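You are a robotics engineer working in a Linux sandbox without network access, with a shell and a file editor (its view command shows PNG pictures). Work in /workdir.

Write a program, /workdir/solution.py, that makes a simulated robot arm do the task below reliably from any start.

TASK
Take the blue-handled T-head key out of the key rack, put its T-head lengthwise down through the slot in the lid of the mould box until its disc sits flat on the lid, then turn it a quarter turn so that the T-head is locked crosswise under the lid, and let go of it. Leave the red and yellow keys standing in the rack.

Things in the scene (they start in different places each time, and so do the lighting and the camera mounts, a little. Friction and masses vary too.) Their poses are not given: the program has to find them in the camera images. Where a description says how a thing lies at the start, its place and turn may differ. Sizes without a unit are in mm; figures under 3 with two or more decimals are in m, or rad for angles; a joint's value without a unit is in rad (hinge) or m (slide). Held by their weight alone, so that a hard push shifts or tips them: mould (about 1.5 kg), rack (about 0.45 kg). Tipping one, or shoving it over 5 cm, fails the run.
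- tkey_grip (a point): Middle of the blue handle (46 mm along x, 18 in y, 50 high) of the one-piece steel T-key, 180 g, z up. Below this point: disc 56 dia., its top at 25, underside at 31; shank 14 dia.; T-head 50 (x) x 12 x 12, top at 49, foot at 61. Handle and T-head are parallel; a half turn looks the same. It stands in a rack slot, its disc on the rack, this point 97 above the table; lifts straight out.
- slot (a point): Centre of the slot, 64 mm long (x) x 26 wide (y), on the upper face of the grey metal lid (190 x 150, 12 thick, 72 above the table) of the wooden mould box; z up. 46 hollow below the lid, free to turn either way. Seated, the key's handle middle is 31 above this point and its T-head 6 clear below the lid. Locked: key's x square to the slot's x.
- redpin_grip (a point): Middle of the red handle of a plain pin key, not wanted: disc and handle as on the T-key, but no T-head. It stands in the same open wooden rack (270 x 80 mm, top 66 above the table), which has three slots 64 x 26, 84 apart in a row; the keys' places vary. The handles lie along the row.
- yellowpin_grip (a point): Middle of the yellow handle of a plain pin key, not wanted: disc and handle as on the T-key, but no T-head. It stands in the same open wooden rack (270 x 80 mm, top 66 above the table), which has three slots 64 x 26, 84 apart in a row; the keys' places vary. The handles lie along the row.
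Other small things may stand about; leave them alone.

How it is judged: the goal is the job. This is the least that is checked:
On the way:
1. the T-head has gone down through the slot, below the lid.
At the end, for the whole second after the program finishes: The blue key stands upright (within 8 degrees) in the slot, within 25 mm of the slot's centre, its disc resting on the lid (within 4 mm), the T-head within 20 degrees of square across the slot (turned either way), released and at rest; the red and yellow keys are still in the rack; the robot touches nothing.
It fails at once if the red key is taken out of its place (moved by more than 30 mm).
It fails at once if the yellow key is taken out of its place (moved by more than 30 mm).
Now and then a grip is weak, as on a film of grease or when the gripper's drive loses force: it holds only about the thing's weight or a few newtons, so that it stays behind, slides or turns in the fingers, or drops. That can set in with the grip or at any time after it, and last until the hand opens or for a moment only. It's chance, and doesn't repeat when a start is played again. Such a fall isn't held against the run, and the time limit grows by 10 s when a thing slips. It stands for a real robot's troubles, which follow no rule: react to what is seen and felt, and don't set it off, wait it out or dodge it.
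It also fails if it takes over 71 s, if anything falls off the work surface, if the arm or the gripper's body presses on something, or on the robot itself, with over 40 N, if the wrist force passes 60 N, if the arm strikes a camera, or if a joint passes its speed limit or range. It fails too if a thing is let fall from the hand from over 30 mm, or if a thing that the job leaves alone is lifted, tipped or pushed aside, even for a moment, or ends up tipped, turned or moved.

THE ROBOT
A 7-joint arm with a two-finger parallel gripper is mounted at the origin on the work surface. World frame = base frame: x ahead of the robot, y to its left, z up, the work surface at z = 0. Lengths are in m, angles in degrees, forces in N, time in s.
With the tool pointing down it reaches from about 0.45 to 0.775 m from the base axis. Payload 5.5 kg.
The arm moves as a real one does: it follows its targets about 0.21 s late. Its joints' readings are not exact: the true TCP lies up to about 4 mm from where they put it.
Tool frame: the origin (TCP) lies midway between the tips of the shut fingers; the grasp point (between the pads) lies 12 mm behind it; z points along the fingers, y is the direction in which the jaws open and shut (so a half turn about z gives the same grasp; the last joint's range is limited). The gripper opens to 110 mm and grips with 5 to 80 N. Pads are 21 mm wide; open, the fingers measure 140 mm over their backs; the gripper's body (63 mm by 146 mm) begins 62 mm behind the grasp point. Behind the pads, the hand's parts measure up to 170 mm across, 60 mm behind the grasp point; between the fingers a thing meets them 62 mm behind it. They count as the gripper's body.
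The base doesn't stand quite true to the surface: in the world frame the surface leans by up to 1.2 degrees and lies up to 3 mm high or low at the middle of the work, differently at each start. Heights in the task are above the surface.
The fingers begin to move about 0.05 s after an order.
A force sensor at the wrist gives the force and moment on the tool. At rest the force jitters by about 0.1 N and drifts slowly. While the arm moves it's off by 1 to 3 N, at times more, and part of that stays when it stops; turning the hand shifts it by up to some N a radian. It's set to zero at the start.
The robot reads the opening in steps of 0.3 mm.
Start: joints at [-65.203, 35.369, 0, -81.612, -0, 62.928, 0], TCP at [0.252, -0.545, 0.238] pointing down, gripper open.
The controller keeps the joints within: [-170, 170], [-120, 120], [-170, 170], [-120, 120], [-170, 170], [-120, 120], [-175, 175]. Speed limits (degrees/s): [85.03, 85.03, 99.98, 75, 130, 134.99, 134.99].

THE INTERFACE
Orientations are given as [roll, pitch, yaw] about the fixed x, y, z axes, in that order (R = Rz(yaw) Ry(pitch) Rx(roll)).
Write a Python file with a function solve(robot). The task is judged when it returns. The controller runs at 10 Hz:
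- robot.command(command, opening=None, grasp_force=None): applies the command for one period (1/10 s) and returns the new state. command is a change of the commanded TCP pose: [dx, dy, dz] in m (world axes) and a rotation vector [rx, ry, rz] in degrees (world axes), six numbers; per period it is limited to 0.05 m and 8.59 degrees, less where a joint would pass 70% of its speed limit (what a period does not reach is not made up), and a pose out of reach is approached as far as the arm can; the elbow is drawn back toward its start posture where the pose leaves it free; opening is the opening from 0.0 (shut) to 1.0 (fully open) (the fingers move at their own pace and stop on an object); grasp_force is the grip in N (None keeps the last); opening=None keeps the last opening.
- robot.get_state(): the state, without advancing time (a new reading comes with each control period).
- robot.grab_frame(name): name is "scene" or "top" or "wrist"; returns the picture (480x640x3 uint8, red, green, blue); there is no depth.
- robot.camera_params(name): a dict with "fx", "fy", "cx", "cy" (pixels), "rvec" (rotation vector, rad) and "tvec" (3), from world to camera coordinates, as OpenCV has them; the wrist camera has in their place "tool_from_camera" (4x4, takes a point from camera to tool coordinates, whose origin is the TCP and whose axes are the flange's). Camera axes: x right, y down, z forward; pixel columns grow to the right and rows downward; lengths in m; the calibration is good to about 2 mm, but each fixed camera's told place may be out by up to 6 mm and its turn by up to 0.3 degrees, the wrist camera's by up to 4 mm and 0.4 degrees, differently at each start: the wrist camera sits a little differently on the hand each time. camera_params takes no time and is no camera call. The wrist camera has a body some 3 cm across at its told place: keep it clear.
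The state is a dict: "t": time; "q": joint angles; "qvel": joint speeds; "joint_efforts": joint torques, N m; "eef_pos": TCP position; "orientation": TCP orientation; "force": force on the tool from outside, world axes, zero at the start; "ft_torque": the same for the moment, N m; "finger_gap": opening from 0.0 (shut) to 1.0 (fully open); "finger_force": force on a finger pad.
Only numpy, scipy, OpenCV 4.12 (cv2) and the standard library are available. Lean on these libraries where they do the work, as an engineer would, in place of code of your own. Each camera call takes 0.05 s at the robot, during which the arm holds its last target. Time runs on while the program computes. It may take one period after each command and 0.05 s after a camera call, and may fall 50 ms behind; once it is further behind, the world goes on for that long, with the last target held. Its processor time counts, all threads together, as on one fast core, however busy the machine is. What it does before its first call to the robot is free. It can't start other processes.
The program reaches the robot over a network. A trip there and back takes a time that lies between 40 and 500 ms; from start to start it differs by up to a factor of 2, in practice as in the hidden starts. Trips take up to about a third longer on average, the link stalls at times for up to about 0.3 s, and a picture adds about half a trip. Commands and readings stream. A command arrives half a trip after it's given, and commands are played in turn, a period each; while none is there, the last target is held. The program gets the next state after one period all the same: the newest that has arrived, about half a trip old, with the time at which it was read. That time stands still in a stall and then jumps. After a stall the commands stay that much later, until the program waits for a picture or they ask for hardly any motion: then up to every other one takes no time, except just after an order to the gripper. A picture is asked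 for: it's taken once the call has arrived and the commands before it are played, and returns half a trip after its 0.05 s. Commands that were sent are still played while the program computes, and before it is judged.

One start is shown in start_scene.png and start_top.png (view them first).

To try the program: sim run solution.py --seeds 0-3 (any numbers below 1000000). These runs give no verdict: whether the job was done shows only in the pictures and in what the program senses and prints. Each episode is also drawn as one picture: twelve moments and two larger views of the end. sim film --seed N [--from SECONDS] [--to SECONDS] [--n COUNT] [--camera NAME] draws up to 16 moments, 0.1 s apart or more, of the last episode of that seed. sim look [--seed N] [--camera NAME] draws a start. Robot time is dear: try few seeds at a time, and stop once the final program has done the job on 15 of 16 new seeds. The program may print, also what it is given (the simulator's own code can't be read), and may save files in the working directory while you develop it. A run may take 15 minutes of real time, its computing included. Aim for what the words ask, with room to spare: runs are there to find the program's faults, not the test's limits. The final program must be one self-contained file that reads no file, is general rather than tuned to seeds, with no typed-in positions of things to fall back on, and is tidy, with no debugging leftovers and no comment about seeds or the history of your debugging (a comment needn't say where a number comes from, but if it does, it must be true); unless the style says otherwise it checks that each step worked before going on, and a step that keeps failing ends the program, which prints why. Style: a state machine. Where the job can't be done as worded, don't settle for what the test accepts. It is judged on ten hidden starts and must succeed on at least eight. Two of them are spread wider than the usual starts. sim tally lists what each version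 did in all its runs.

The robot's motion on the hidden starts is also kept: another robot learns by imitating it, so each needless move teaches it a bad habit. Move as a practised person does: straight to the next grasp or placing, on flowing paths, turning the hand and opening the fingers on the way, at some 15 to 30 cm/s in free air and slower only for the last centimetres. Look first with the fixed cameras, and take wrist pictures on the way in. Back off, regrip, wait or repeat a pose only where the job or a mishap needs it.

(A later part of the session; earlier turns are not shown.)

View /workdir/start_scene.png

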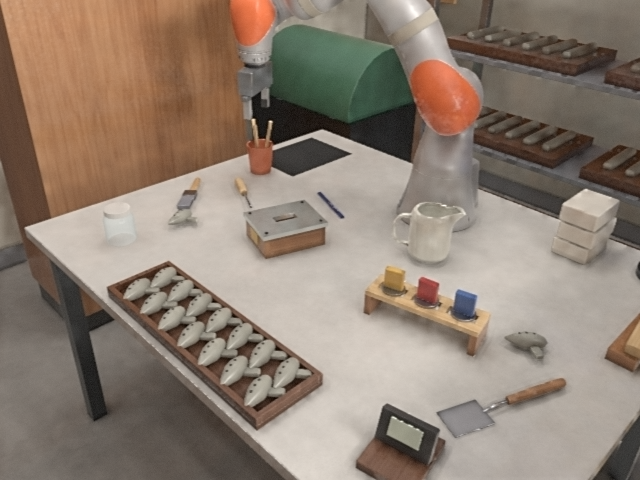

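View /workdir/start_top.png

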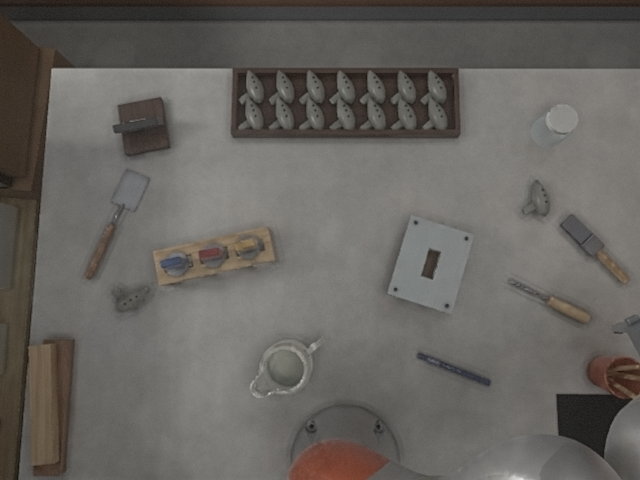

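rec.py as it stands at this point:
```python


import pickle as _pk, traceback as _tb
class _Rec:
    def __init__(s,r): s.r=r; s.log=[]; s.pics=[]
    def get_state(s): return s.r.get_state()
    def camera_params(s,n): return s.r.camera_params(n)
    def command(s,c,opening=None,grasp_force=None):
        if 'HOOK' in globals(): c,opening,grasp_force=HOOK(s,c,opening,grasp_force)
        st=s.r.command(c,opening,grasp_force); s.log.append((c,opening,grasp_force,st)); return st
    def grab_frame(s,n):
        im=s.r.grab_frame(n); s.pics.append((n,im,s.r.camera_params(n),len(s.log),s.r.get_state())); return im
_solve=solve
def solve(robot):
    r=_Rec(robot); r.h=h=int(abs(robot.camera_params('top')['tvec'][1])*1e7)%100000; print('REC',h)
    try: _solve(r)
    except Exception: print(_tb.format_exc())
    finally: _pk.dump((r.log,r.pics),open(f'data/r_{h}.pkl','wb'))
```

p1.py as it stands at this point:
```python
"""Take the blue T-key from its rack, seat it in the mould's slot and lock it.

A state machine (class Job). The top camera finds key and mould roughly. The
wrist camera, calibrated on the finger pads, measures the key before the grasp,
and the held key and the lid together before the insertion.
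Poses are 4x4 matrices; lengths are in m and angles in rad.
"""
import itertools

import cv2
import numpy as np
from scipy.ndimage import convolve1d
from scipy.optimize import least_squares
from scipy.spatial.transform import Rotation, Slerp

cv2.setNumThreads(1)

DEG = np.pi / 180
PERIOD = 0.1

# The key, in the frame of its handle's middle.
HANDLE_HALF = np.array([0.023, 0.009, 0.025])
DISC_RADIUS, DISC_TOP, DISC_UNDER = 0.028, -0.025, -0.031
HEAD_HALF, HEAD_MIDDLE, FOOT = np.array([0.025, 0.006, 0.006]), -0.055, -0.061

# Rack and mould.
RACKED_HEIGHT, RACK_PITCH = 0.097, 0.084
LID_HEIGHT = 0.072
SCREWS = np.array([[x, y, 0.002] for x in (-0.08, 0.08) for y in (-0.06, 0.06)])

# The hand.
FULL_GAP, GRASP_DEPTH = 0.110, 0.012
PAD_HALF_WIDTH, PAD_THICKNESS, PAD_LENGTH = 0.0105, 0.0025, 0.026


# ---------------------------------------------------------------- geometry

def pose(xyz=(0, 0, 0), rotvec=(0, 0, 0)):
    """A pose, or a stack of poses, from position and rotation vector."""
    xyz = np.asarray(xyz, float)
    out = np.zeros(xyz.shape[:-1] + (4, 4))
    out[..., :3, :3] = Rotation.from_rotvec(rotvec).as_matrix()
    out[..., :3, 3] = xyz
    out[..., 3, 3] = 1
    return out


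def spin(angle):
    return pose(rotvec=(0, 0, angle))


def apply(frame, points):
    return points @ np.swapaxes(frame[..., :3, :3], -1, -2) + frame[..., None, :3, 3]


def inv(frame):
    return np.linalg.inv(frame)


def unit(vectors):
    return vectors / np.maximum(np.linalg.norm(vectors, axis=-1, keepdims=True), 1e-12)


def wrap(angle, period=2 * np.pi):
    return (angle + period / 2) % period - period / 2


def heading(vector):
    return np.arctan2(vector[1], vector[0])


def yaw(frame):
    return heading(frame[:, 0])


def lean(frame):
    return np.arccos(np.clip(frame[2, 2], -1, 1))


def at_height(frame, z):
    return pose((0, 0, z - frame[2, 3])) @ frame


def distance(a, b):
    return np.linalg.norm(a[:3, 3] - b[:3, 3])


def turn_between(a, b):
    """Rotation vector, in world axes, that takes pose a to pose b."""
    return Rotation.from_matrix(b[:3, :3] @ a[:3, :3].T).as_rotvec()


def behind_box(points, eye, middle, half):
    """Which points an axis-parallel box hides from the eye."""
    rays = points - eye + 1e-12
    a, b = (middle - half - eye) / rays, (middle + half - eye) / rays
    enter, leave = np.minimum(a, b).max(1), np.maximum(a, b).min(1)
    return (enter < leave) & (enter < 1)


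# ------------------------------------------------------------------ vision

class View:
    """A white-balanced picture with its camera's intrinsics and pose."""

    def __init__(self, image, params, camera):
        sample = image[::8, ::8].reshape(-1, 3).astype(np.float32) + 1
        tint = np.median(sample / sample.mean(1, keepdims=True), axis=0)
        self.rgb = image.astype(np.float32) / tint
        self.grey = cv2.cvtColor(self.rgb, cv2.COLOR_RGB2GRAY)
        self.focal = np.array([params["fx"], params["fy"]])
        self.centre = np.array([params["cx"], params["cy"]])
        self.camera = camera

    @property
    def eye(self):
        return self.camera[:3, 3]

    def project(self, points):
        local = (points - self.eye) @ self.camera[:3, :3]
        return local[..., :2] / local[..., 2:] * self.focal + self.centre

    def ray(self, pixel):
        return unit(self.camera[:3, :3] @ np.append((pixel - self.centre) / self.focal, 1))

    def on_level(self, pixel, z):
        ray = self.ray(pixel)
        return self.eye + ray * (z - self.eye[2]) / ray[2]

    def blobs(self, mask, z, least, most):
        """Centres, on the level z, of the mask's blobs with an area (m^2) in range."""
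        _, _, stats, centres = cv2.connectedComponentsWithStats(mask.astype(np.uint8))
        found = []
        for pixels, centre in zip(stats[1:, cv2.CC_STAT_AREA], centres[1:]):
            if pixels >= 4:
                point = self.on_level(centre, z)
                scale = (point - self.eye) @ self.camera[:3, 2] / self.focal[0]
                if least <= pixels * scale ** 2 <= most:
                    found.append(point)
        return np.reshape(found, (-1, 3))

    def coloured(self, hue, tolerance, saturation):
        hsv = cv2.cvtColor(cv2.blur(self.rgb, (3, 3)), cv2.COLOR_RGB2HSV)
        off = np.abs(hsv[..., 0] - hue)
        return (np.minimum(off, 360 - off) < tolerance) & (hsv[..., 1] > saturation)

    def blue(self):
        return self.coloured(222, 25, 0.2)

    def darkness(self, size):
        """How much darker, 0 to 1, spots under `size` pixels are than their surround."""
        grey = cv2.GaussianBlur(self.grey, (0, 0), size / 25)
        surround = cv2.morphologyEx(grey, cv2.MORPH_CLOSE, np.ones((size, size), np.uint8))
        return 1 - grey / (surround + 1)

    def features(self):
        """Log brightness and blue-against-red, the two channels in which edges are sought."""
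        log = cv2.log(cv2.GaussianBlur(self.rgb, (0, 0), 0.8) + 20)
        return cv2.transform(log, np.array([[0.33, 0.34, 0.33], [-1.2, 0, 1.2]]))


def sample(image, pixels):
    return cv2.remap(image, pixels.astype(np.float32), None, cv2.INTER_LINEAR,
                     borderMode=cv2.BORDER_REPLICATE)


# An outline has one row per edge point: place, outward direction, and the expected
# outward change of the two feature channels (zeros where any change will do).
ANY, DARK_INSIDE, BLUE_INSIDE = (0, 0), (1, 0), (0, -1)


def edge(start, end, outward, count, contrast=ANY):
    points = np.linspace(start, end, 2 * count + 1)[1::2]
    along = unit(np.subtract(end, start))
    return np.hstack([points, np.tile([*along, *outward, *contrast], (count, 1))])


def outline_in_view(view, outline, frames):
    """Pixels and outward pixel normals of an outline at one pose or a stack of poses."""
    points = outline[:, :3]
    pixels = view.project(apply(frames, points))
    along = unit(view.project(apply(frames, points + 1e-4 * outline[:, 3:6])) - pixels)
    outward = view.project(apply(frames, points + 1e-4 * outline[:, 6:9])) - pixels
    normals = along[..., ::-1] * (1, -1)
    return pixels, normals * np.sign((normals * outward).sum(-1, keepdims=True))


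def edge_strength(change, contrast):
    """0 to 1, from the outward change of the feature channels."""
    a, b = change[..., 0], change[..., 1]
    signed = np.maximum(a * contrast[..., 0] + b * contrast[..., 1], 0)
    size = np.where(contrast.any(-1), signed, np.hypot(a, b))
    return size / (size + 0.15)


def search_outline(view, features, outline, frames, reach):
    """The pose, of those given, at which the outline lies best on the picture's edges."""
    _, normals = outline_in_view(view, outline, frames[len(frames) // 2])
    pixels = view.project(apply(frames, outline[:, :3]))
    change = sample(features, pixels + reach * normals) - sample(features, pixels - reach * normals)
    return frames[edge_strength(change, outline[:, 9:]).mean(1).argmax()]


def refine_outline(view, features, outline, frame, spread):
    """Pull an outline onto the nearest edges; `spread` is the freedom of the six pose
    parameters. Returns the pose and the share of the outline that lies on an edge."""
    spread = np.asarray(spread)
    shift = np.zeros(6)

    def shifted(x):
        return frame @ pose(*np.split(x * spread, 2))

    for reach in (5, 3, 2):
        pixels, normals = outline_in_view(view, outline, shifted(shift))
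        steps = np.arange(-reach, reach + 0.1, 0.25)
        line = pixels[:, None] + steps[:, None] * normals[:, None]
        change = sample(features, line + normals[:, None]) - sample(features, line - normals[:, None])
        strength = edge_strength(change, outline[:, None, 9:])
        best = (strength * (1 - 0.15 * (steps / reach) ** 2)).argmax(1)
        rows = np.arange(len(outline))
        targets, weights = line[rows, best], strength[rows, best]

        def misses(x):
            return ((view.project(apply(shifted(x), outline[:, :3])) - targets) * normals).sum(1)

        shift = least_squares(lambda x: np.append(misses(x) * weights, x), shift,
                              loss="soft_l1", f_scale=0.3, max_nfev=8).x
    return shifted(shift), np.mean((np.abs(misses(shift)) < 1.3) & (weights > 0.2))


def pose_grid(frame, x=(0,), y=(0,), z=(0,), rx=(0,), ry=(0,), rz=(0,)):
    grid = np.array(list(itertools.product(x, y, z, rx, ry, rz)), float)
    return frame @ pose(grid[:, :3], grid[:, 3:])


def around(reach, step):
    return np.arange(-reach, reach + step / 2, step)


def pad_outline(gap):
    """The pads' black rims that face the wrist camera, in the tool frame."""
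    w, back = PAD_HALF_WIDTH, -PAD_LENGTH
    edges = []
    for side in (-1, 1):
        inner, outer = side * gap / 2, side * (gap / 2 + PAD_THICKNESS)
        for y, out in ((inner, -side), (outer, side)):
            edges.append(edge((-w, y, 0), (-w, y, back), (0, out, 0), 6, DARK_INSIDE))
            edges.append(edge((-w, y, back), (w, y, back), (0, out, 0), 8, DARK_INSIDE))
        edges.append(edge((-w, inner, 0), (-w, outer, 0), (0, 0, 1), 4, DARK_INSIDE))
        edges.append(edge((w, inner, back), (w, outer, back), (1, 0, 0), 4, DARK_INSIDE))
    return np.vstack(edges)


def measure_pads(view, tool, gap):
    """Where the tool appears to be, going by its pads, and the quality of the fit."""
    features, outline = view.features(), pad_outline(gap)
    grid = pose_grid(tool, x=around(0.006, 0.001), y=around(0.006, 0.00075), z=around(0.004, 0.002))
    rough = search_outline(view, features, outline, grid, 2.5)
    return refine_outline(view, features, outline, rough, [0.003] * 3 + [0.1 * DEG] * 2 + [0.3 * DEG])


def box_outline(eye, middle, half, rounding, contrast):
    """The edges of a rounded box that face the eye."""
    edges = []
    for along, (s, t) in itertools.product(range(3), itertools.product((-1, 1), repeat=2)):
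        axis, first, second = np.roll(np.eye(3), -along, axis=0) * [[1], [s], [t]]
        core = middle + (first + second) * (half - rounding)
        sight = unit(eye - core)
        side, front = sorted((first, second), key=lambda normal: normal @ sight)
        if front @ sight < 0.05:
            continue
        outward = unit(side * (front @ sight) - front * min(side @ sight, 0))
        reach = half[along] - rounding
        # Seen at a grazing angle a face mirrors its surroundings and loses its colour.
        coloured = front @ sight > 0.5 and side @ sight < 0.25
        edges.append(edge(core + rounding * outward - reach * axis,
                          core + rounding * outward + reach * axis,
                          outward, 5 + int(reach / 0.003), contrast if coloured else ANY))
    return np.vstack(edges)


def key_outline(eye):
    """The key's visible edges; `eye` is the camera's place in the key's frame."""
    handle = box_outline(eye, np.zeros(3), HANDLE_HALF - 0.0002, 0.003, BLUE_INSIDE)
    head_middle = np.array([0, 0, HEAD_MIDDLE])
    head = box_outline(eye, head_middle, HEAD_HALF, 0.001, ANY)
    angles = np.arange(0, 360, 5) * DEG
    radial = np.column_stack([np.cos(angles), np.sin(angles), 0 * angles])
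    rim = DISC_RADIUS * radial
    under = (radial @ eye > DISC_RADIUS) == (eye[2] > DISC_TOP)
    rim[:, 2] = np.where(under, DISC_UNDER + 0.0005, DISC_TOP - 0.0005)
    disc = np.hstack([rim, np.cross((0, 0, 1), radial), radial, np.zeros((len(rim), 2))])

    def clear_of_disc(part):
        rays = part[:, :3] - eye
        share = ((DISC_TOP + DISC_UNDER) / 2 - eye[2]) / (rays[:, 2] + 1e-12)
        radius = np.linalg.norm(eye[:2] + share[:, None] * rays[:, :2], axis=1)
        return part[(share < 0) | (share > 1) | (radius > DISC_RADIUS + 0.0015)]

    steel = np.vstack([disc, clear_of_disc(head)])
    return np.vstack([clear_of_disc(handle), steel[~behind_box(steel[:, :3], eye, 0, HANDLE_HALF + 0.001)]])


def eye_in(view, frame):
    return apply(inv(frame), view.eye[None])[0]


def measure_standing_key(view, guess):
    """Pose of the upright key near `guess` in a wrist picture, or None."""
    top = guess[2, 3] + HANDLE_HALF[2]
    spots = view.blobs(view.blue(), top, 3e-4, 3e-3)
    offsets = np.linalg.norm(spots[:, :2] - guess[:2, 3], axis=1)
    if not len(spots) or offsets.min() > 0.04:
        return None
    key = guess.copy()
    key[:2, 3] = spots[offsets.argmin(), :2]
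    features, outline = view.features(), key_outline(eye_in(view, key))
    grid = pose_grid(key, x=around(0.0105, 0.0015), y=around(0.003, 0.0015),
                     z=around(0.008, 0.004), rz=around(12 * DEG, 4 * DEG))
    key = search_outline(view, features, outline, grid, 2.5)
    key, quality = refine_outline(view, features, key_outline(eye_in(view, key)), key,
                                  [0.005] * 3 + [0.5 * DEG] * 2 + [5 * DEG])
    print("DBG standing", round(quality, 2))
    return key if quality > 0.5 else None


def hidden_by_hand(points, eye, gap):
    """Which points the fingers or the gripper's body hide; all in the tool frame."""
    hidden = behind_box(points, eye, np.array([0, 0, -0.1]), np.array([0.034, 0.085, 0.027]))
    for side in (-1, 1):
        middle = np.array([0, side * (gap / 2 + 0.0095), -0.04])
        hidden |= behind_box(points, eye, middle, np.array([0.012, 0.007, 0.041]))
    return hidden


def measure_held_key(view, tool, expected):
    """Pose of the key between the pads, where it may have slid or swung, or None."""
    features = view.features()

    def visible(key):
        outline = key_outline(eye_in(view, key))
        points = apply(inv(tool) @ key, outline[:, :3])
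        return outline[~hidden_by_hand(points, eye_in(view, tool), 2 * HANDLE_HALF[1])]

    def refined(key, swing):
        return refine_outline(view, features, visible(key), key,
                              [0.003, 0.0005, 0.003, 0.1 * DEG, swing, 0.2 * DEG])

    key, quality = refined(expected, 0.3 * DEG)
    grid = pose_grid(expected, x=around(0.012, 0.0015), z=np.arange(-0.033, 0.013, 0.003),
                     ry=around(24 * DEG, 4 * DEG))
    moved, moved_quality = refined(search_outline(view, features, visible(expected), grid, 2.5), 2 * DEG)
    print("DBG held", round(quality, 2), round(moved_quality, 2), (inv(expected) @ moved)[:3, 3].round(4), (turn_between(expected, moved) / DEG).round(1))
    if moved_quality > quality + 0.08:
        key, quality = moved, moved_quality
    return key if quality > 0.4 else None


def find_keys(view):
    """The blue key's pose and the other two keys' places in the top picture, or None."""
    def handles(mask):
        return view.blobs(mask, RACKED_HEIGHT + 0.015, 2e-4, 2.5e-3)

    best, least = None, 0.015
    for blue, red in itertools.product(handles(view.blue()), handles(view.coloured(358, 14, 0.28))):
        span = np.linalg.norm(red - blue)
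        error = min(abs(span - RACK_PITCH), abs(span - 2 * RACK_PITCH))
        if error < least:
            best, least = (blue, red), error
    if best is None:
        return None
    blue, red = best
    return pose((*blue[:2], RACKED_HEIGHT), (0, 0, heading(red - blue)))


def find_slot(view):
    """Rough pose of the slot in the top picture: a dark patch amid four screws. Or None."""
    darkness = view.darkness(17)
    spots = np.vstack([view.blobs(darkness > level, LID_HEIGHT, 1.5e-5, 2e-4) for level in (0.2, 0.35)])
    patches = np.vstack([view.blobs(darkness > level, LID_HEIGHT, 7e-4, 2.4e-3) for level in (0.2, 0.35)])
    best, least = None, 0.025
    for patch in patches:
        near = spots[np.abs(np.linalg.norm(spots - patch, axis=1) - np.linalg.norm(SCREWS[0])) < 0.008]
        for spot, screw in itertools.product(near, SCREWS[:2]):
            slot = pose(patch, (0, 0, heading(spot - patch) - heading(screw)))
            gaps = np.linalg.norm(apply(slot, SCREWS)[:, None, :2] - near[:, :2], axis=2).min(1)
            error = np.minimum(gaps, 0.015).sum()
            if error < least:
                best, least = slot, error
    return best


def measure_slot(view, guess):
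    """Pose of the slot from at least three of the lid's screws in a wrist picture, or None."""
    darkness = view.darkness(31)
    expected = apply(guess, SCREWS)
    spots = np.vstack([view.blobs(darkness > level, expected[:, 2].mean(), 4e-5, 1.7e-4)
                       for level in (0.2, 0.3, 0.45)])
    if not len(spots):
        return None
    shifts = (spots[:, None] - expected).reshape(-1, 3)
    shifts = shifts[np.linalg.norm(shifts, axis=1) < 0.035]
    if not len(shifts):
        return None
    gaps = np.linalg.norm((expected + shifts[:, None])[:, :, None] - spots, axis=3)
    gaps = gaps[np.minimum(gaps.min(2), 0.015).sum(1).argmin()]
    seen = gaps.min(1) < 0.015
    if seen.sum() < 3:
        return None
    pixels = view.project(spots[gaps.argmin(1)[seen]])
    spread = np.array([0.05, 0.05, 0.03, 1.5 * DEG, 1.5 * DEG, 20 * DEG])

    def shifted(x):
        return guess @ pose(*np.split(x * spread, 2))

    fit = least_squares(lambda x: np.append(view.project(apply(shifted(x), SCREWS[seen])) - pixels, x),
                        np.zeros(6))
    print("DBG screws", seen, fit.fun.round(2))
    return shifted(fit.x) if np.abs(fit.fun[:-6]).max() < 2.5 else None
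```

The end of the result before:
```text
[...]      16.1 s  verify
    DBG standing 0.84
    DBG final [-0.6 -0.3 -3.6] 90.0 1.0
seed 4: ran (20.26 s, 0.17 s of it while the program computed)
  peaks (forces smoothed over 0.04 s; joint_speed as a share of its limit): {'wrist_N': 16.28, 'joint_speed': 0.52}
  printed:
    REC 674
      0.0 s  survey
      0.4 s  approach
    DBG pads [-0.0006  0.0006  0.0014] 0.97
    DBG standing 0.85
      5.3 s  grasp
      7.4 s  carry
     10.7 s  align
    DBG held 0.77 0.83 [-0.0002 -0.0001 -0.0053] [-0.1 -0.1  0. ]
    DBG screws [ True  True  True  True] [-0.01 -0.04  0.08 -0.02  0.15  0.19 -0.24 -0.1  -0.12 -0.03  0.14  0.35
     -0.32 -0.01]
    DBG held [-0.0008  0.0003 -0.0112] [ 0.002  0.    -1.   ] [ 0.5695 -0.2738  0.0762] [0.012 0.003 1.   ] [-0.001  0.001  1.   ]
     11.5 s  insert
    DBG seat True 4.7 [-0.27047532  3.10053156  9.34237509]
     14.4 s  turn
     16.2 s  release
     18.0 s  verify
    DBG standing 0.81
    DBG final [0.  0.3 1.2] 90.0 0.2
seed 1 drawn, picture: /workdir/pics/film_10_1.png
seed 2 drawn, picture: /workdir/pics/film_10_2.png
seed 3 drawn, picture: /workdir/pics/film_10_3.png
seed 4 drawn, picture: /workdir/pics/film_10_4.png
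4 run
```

```bash
cd /workdir; cat > tu.py <<'E'
import pickle,glob,time
exec(open('p1.py').read()+open('p2.py').read())
np.set_printoptions(precision=1,suppress=True,linewidth=200)
def show(T): return None if T is None else (T[:3,3]*1e3, Rotation.from_matrix(T[:3,:3]).as_euler('xyz',degrees=True))
def tp(s): return pose(s['eef_pos'],Rotation.from_euler('xyz',s['orientation'],degrees=True).as_rotvec())
def load(h): return pickle.load(open(f'data/r_{h}.pkl','rb'))
def mount(P):
    w=[p for p in P if p[0]=='wrist'][0];p=w[2]
    return inv(measure_pads(View(w[1],p,p['tool_from_camera']),np.eye(4),w[4]['finger_gap']*.11)[0])@p['tool_from_camera']
def view(pic,M=None):
    p=pic[2]
    return View(pic[1],p,tp(pic[4])@M if pic[0]=='wrist' else inv(pose(p['tvec'],p['rvec'])))
def draw(v,P,box=(250,200,440,440),k=3):
    o=cv2.resize(np.clip(v.rgb*1.2,0,255).astype(np.uint8)[box[1]:box[3],box[0]:box[2],::-1],None,fx=k,fy=k,interpolation=cv2.INTER_CUBIC)
    if P is not None:
      for u in (v.project(P)+.5-box[:2])*k: cv2.circle(o,tuple(u.astype(int).tolist()),1,(0,0,255),-1)
    return o
def kp(v,k): return None if k is None else apply(k,key_outline(eye_in(v,k))[:,:3])
def sheet(out,n):
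    out=out+[out[0]*0]*(-len(out)%n); cv2.imwrite('m.png',np.vstack([np.hstack(out[i:i+n]) for i in range(0,len(out),n)]))
def plog(L,a,b):
    for c,o,g,s in L:
        if a<=s['t']<=b: print(round(s['t'],2),s['eef_pos']*1e3,s['force'],round(s['finger_gap']*110,1),round(s['finger_force'],1),o,g)
E
cat > t3.py <<'E'
from tu import *
out=[];o2=[]
for h in(52464,9101,62773,674):
    L,P=load(h);M=mount(P);v=view(P[2],M);out.append(draw(v,kp(v,tp(P[2][4])@inv(TOP_GRASP)),(260,220,420,440)))
    v=view(P[1],M);o2.append(draw(v,kp(v,measure_standing_key(v,find_keys(view(P[0])))),(260,160,420,350)))
cv2.imwrite('m.png',np.vstack([np.hstack(out),np.hstack(o2)]))
plog(load(52464)[0],10.5,13.5);plog(load(674)[0],13.5,17.5)
E
python3 t3.py
```

View /workdir/m.png

View /workdir/pics/film_10_1.png

```text
DBG standing 0.89
DBG standing 0.83
DBG standing 0.93
DBG standing 0.85
10.51 [ 538.1 -235.8  167. ] [-1.2 -0.  -1.8] 18.0 8.0 None None
10.61 [ 537.4 -237.1  164.7] [-1.2  0.4 -1.6] 18.0 8.0 None None
10.72 [ 536.1 -239.8  160.3] [-2.   0.1 -1.1] 18.0 8.0 None None
10.81 [ 534.5 -242.9  154.9] [-2.3  0.8 -1.7] 18.0 8.0 None None
10.92 [ 532.2 -247.4  147.3] [-1.3  0.6 -1.2] 18.0 8.0 None None
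11.01 [ 530.2 -251.2  140.6] [-2.2 -0.1 -1.9] 18.0 8.0 None None
11.11 [ 528.3 -255.   133.6] [-2.  -0.1 -1.5] 18.0 8.0 None None
11.18 [ 527.1 -257.2  129. ] [-1.9  0.1 -1.8] 18.0 8.0 None None
11.31 [ 525.7 -259.9  122.8] [-2.   0.7 -1.7] 18.0 8.0 None None
11.42 [ 525.1 -261.1  118.7] [-1.5  0.2 -2.3] 18.0 8.0 None None
11.51 [ 524.8 -261.5  115.8] [-1.5 -0.3 -2.1] 18.0 8.0 None None
11.62 [ 524.6 -261.8  112.9] [-2.2  0.1 -1.9] 18.0 8.0 None None
11.71 [ 524.6 -261.8  110.5] [-1.7 -0.2 -1.9] 18.0 8.0 None None
11.81 [ 524.5 -261.9  107.9] [-1.8  0.3 -1.8] 18.0 8.0 None None
11.91 [ 524.5 -261.9  105.4] [-1.8  0.3 -1.3] 18.0 8.0 None None
12.02 [ 524.5 -261.9  102.7] [-1.1 -0.1 -1.8] 18.0 8.0 None None
12.11 [ 524.5 -262.   100.4] [-1.7  0.1 -2.1] 18.0 8.0 None None
12.2 [ 524.4 -261.9   98.1] [-1.7  0.5 -1.6] 18.0 8.0 None None
12.32 [ 524.6 -262.    95.6] [-3.8  1.9 14.8] 18.0 8.0 None None
12.38 [ 524.6 -262.    94.1] [-3.3  2.3 14.5] 18.0 8.0 None 20
12.49 [ 524.6 -262.    91.5] [-3.4  2.6 15.2] 18.0 8.0 None None
12.61 [ 524.6 -262.    89. ] [-3.2  2.9 14.9] 18.0 8.0 None None
12.71 [ 524.7 -262.1   87.5] [-6.3  4.3 37.5] 17.7 20.0 None None
12.81 [ 524.9 -262.1   86.4] [-6.2  5.3 36.5] 17.7 20.0 None None
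12.92 [ 524.8 -262.1   86.2] [-4.9  4.3 29.5] 17.7 20.0 None None
12.99 [ 524.7 -262.1   86.4] [-0.9 -0.2 -1.4] 17.7 20.0 None None
13.11 [ 524.3 -262.    89. ] [-1.8  0.8 -2.1] 17.7 20.0 None None
13.21 [ 524.4 -261.9   93.9] [-1.4  0.3 -1.7] 17.7 20.0 None None
13.29 [ 524.5 -261.9   99.6] [-1.5  0.7 -2.4] 17.7 20.0 None None
13.39 [ 524.9 -261.7  107.9] [-2.1  0.6 -2.6] 17.7 20.0 None None
13.5 [ 525.8 -261.1  117.6] [-2.4 -0.  -2. ] 17.7 20.0 None None
13.56 [ 569.1 -273.4  119.8] [ 0.5 -0.3 -1.9] 18.0 8.0 None None
13.66 [ 569.1 -273.5  117.3] [ 0.1 -0.3 -1.5] 18.0 8.0 None None
13.75 [ 569.1 -273.5  115. ] [ 0.4 -0.8 -1.9] 18.0 8.0 None None
13.87 [ 569.  -273.5  112.1] [ 0.5 -0.4 -2.1] 18.0 8.0 None None
13.96 [ 569.  -273.5  109.8] [ 0.3 -0.3 -1.6] 18.0 8.0 None None
14.04 [ 569.  -273.5  107.7] [ 0.6  0.4 -1.5] 18.0 8.0 None None
14.17 [ 568.9 -273.5  104.7] [ 0.8 -0.4 -1.7] 18.0 8.0 None None
14.27 [ 568.9 -273.5  102.5] [ 0.5 -0.2 -1.9] 18.0 8.0 None None
14.36 [ 568.9 -273.5  100.7] [-2.1  1.2  7.5] 18.0 8.0 None None
14.47 [ 569.1 -273.6   99.4] [-2.1  0.5 16.6] 18.0 8.0 None None
14.57 [ 569.2 -273.7   98.3] [-0.9  0.1 16.5] 18.0 8.0 None None
14.67 [ 569.3 -273.8   97.2] [-0.2 -0.  16.3] 18.0 8.0 None None
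14.77 [ 569.3 -273.8   96.4] [ 0.1 -0.6 16.3] 18.0 8.0 None None
14.86 [ 569.3 -273.8   95.7] [ 0.1 -0.6 16.3] 18.0 8.0 None None
14.97 [ 569.3 -273.8   95.3] [ 0.3 -0.5 15.5] 18.0 8.0 None None
15.06 [ 569.3 -273.8   95.2] [ 0.1 -0.7 15.7] 18.0 8.0 None None
15.12 [ 569.3 -273.8   95.2] [ 0.4 -0.2 15.1] 18.0 8.0 None None
15.27 [ 569.3 -273.8   95.2] [ 0.6 -0.6 12.2] 18.0 8.0 None None
15.37 [ 569.2 -273.8   95.2] [ 1.5 -1.1  9.3] 18.0 8.0 None None
15.46 [ 569.1 -273.8   95.2] [-0.2  0.   8.4] 18.0 8.0 None None
15.57 [ 569.1 -273.9   95.2] [-0.2 -0.8  6.9] 18.0 8.0 None None
15.67 [ 569.1 -273.9   95.2] [ 0.3 -0.8  5.9] 18.0 8.0 None None
15.77 [ 569.1 -274.    95.2] [-0.4 -0.7  5.7] 18.0 8.0 None None
15.86 [ 569.1 -274.1   95.1] [ 0.2 -1.   5.6] 18.0 8.0 None None
15.97 [ 569.2 -274.2   95.1] [-0.4 -0.   4.6] 18.0 8.0 None None
16.04 [ 569.2 -274.2   95.1] [-0.7 -0.8  4.1] 18.0 8.0 None None
16.17 [ 569.2 -274.4   95.1] [-0.1  0.1  4.3] 18.0 8.0 None None
16.24 [ 569.3 -274.4   95.1] [-0.1  0.2  4.4] 18.0 8.0 None None
16.37 [ 569.3 -274.5   95.1] [0.9 0.1 2.7] 18.0 8.0 None None
16.46 [ 569.4 -274.6   95.1] [ 0.6 -0.1  2.7] 18.0 8.0 0.5 20
16.56 [ 569.4 -274.6   95.1] [ 0.7 -0.7  2.3] 18.0 8.0 None None
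16.66 [ 569.4 -274.6   95.1] [ 1.1 -0.2  2. ] 18.0 8.0 None None
16.77 [ 569.4 -274.6   95.1] [1.2 0.1 3.1] 17.7 20.0 None None
16.87 [ 569.5 -274.6   95.1] [1.8 0.3 0.1] 29.3 0.0 None None
16.97 [ 569.4 -274.6   95. ] [1.6 0.2 0.2] 51.3 0.0 None None
17.07 [ 569.5 -274.6   95.1] [1.7 0.3 0. ] 54.7 0.0 None None
17.17 [ 569.5 -274.6   95.1] [1.6 0.2 0.2] 55.0 0.0 None None
17.27 [ 569.5 -274.6   95.1] [ 1.6  0.  -0.1] 55.0 0.0 None None
17.36 [ 569.5 -274.6   95.1] [1.7 0.3 0. ] 55.0 0.0 None None
17.46 [ 569.5 -274.6   95.1] [1.6 0.  0.1] 55.0 0.0 None None
```

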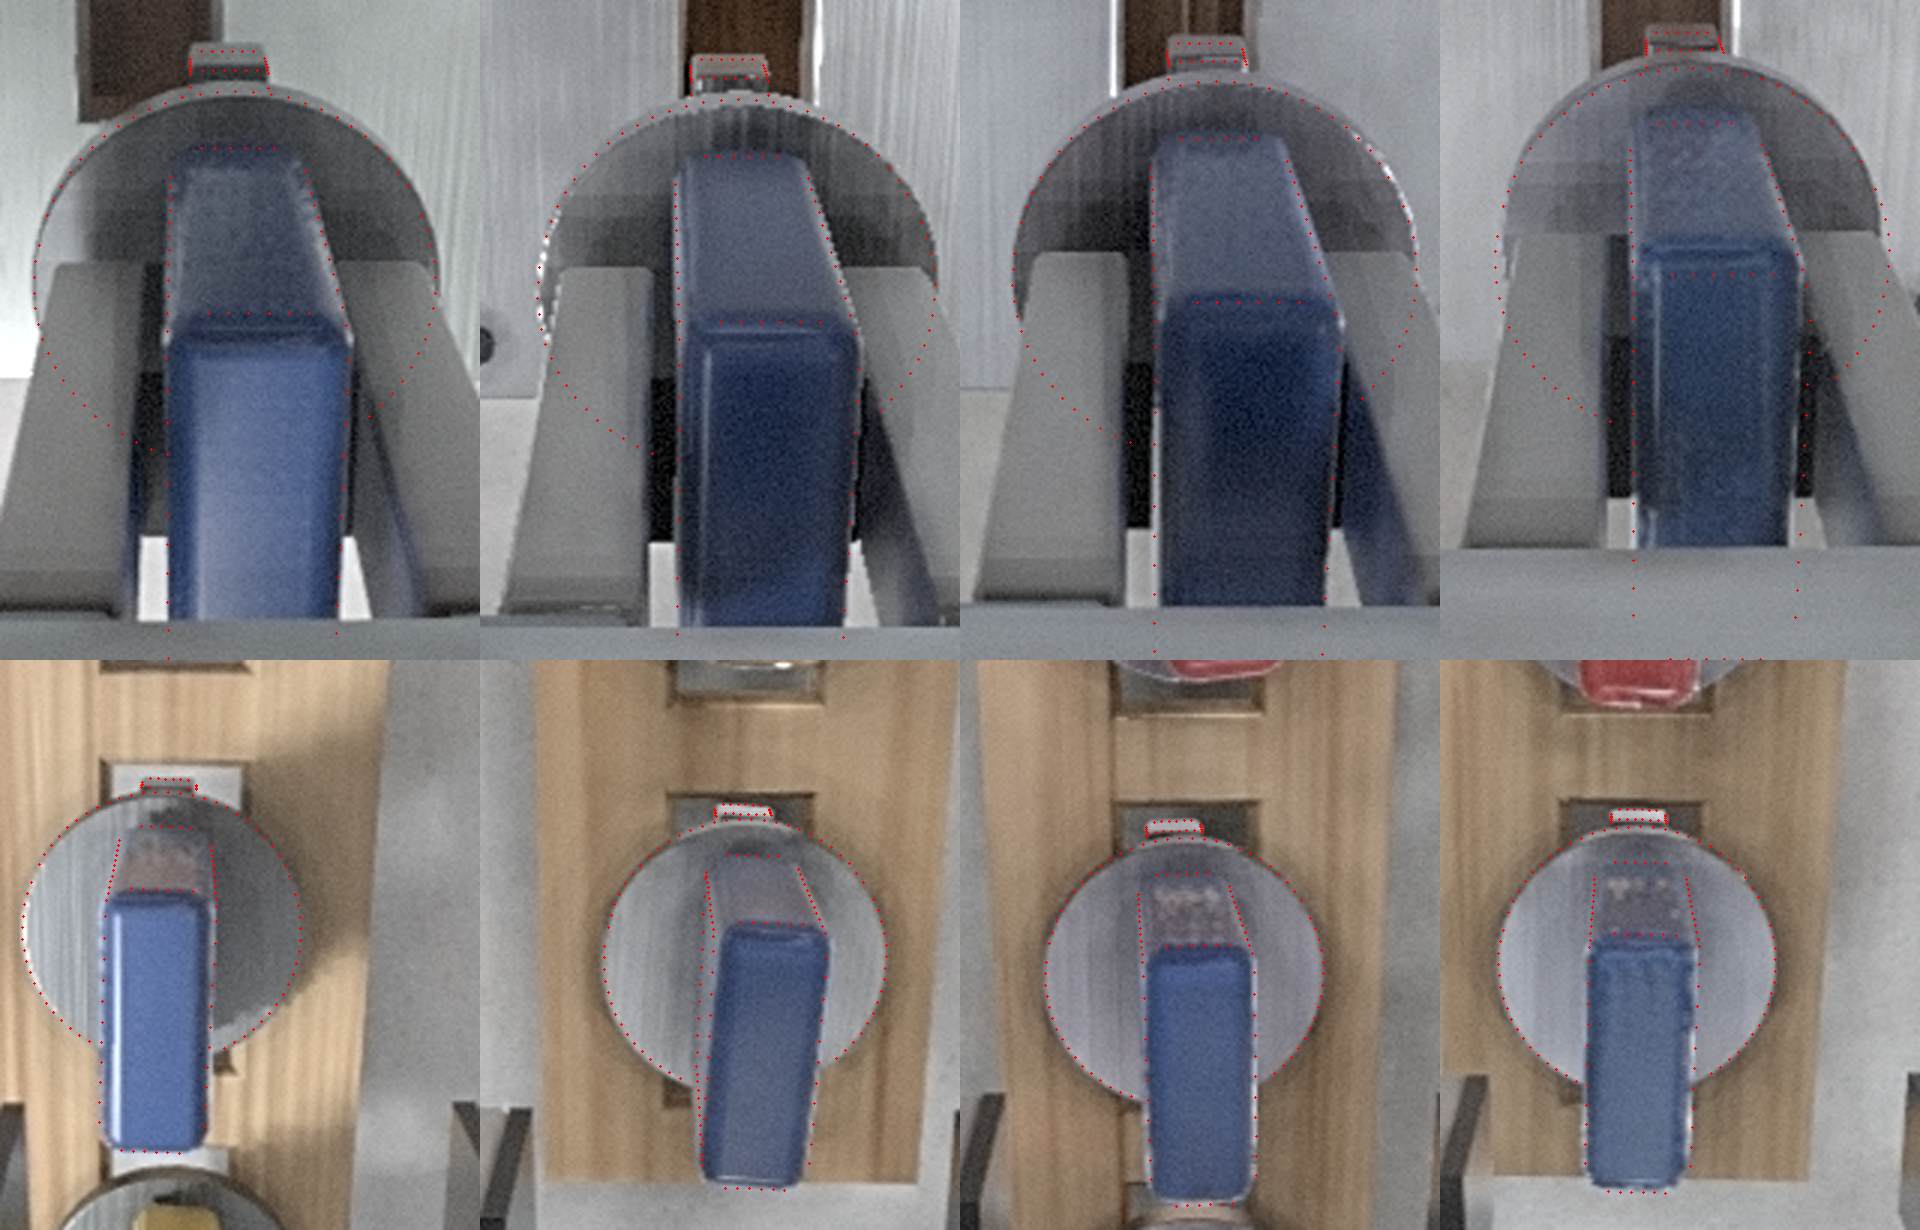

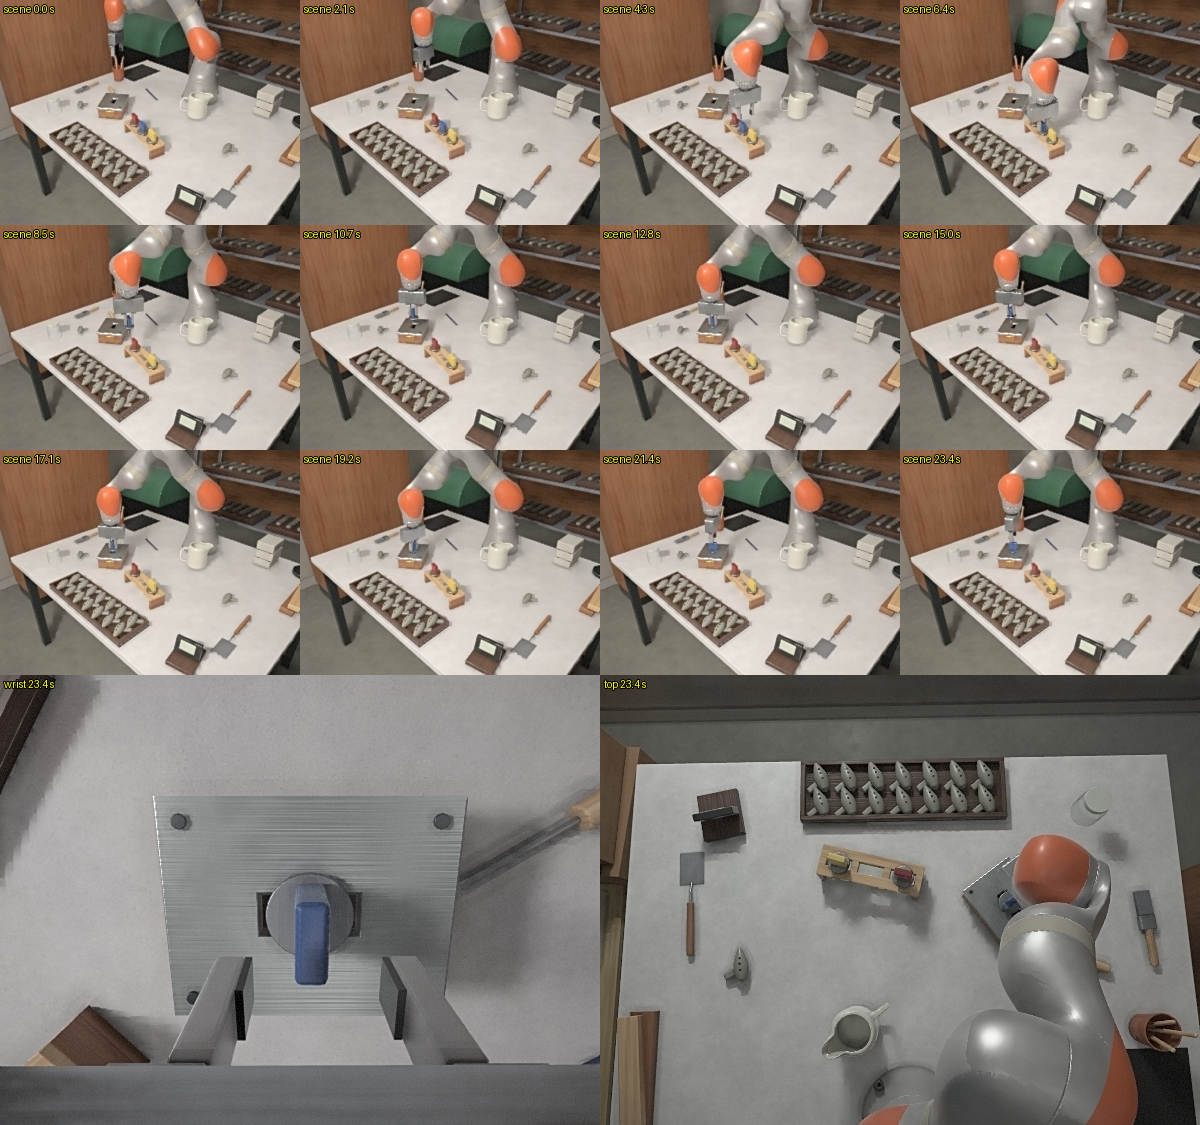

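```bash
cd /workdir; python3 - <<'E'
s=open('p1.py').read()
s=s.replace('''        shift = least_squares(lambda x: np.append(misses(x) * weights, x), shift,
                              loss="soft_l1", f_scale=0.3, max_nfev=8).x
''','''        def residuals(x):
            miss = misses(x)
            return np.append(weights * miss / (1 + (miss / 0.7) ** 2) ** 0.25, x)

        shift = least_squares(residuals, shift, max_nfev=6).x
''').replace("(5, 3, 2)","(4, 2.5, 1.75)").replace("front @ sight < 0.05","front @ sight < 0.25")
s=s.replace("[0.003, 0.0005, 0.003, 0.1 * DEG, swing, 0.2 * DEG]","[0.0005, 0.0003, 0.002, 0.1 * DEG, swing, 0.1 * DEG]").replace("refined(expected, 0.3 * DEG)","refined(search_outline(view, features, visible(expected), pose_grid(expected, z=np.arange(-0.035, 0.013, 0.001)), 1.5), 0.2 * DEG)").replace("grid, 2.5), 2 * DEG)","grid, 2.5), DEG)").replace("x=around(0.012, 0.0015), z=np.arange(-0.033, 0.013, 0.003)","x=around(0.006, 0.001), z=np.arange(-0.034, 0.013, 0.002)")
open('p1.py','w').write(s)
E
cat > t3.py <<'E'
from tu import *
for h in(52464,9101,62773,674):
    L,P=load(h);M=mount(P);print(h)
    v=view(P[1],M);print(show(measure_standing_key(v,find_keys(view(P[0])))))
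    for p in P[2:-1]:
        v=view(p,M);T=tp(p[4]);print(show(inv(T)@measure_held_key(v,T,T@inv(TOP_GRASP))))
plog(load(52464)[0],9.5,10.6);plog(load(674)[0],6.8,12.4)
E
python3 t3.py
```

```text
52464
DBG standing 0.92
(array([621.1,  89.8,  95. ]), array([  -0.2,    0.1, -106.7]))
DBG held 0.87 0.95 [-0. -0.  0.] [-0.1  0.1  0. ]
(array([ -0.4,   0.1, -11.4]), array([180.,   0.,  -0.]))
DBG held 0.93 0.95 [-0. -0.  0.] [ 2.3 -3.2  0. ]
(array([ -0.4,   0.1, -18.1]), array([-180. ,   -0.1,   -0. ]))
9101
DBG standing 0.87
(array([526.7, 308.3, 101.2]), array([ -0.1,   0.4, -98.6]))
DBG held 0.9 0.87 [-0.  0. -0.] [-0.1 -0.2  0. ]
(array([ -0.4,  -0.1, -12.1]), array([-180. ,   -0.1,   -0. ]))
62773
DBG standing 0.94
(array([530.7, 154.4,  94.6]), array([  0.5,   0.5, -96.6]))
DBG held 0.76 0.9 [ 0. -0. -0.] [-0.4  3.5  0. ]
(array([  2. ,   0.1, -12.7]), array([180. ,  -3.5,  -0. ]))
674
DBG standing 0.85
(array([650. , 279.3,  99.3]), array([  0.1,   0.1, -94.1]))
DBG held 0.87 0.89 [-0.  0. -0.] [0.3 0.5 0. ]
(array([ 0.1,  0. , -6.4]), array([-180. ,    0.1,   -0. ]))
9.92 [ 538.6 -234.6  168.9] [-1.9  0.1 -1.9] 17.7 20.0 None 8
10.02 [ 538.7 -234.6  168.9] [-1.8  0.4 -1.9] 17.7 20.0 None None
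10.12 [ 538.7 -234.6  168.9] [-1.8  0.2 -2.1] 17.7 20.0 None None
10.22 [ 538.7 -234.6  168.9] [-1.6  0.3 -2. ] 18.0 8.0 None None
10.32 [ 538.6 -234.6  168.8] [-1.6  0.1 -1.7] 18.0 8.0 None None
10.42 [ 538.5 -235.   168.3] [-2.9  0.5 -2.5] 18.0 8.0 None None
10.51 [ 538.1 -235.8  167. ] [-1.2 -0.  -1.8] 18.0 8.0 None None
6.88 [649.9 278.9  93.6] [ 0.1  0.7 -0.8] 55.0 0.0 0.0 20
6.96 [650.  278.9  90.3] [0.2 0.4 0. ] 55.0 0.0 None None
7.08 [650.  278.9  87.7] [-0.2  0.4 -0. ] 55.0 0.0 None None
7.17 [650.  278.9  86.7] [-0.1  0.6  0. ] 55.0 0.0 None None
7.28 [650.  279.   86.3] [ 0.2  0.5 -0. ] 43.4 0.0 None None
7.38 [650.  278.9  86.1] [-0.6  0.6  3.1] 17.7 19.9 None None
7.47 [650.1 279.   86.2] [-0.7  0.4  3.4] 17.7 19.9 None None
7.58 [650.1 279.   86.2] [-0.9  0.4  3.5] 17.7 19.9 None None
7.68 [650.  279.   86.1] [-0.7  0.1  3.5] 17.7 19.9 None None
7.78 [650.  279.   86.2] [-1.1  0.2  3.6] 17.7 19.9 None None
7.88 [650.  278.9  86.1] [-0.8  0.3  3.2] 17.7 19.9 None None
7.95 [650.  278.9  86.2] [-0.4  0.8 -0.1] 17.7 19.9 None None
8.08 [649.9 278.9  87.5] [-0.1  0.3 -2.7] 17.7 19.9 None None
8.18 [649.9 278.9  90.5] [-0.8 -0.3 -2.6] 17.7 17.1 None None
8.28 [649.9 278.9  97.5] [ 0.1  0.8 -2.6] 17.7 20.0 None None
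8.38 [649.9 278.9 106.9] [-1.1  0.9 -3.2] 17.7 20.0 None None
8.48 [650.1 278.9 122. ] [-1.1  1.  -2.3] 17.7 20.0 None None
8.57 [650.1 278.7 137.2] [-1.3  0.5 -3. ] 17.7 20.0 None None
8.68 [649.9 277.6 154.5] [ 0.4  1.  -1.8] 17.7 20.0 None None
8.78 [649.1 273.2 172. ] [ 0.8  2.7 -0.6] 17.7 20.0 None None
8.88 [647.4 264.5 184.9] [ 0.3  2.6 -0.4] 17.7 20.0 None None
8.98 [644.7 250.2 193.4] [ 1.1  2.6 -1.3] 17.7 20.0 None None
9.08 [641.  230.5 197.8] [0.2 1.4 0.5] 17.7 20.0 None None
9.18 [636.6 206.9 199.1] [-1.   2.  -0.5] 17.7 20.0 None None
9.28 [632.1 183.2 198.6] [ 1.5 -0.1 -1.2] 17.7 20.0 None None
9.37 [627.2 158.7 197.4] [ 0.8  0.7 -1.3] 17.7 20.0 None None
9.47 [621.8 131.6 195.7] [ 0.7  1.1 -1.6] 17.7 20.0 None None
9.57 [616.  102.  193.8] [ 0.1  0.4 -0.2] 17.7 20.0 None None
9.68 [610.   72.4 191.8] [-0.1 -0.2 -0.7] 17.7 20.0 None None
9.78 [604.5  45.  189.8] [ 0.3 -0.3 -0.6] 17.7 20.0 None None
9.88 [599.5  19.9 188.1] [-1.  -0.6 -1.3] 17.7 20.0 None None
9.98 [593.5  -9.7 186.1] [-0.4 -1.8 -0.7] 17.7 20.0 None None
10.08 [588.1 -37.1 184.2] [-1.2  0.1 -2.4] 17.7 20.0 None None
10.18 [583.1 -62.1 182.5] [-0.3 -0.4 -1.2] 17.7 20.0 None None
10.28 [577.7 -89.5 180.6] [ 0.5  0.1 -2.4] 17.7 20.0 None None
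10.38 [ 571.7 -119.1  178.5] [ 0.5  0.8 -2.7] 17.7 20.0 None None
10.48 [ 566.2 -146.4  176.6] [-0.5 -0.1 -2.9] 17.7 20.0 None None
10.57 [ 561.7 -168.9  175.1] [ 0.5 -1.1 -2.3] 17.7 20.0 None None
10.68 [ 555.7 -198.5  173.1] [-0.6 -1.8 -1.3] 17.7 20.0 None None
10.77 [ 551.9 -216.9  171.8] [ 0.6 -2.7 -2.6] 17.7 20.0 None None
10.88 [ 547.7 -236.7  170.4] [-0.7 -2.  -1.9] 17.7 20.0 None None
11.67 [ 543.  -257.8  168.9] [ 0.5  0.1 -1.9] 17.7 20.0 None 8
11.77 [ 543.  -257.8  168.9] [ 0.4 -0.3 -1.8] 17.7 20.0 None None
11.87 [ 543.  -257.8  168.9] [ 0.6 -0.1 -1.8] 17.7 20.0 None None
11.95 [ 543.  -257.9  168.9] [ 0.4 -0.1 -1.9] 17.7 20.0 None None
12.07 [ 543.  -257.9  168.9] [ 0.5  0.1 -1.8] 18.0 8.0 None None
12.17 [ 543.1 -257.9  168.8] [ 0.5 -0.1 -1.4] 18.0 8.0 None None
12.27 [ 543.6 -258.3  168.2] [ 0.3  0.2 -1.7] 18.0 8.0 None None
12.34 [ 544.5 -258.7  167.1] [ 0.3  0.1 -1. ] 18.0 8.0 None None
```

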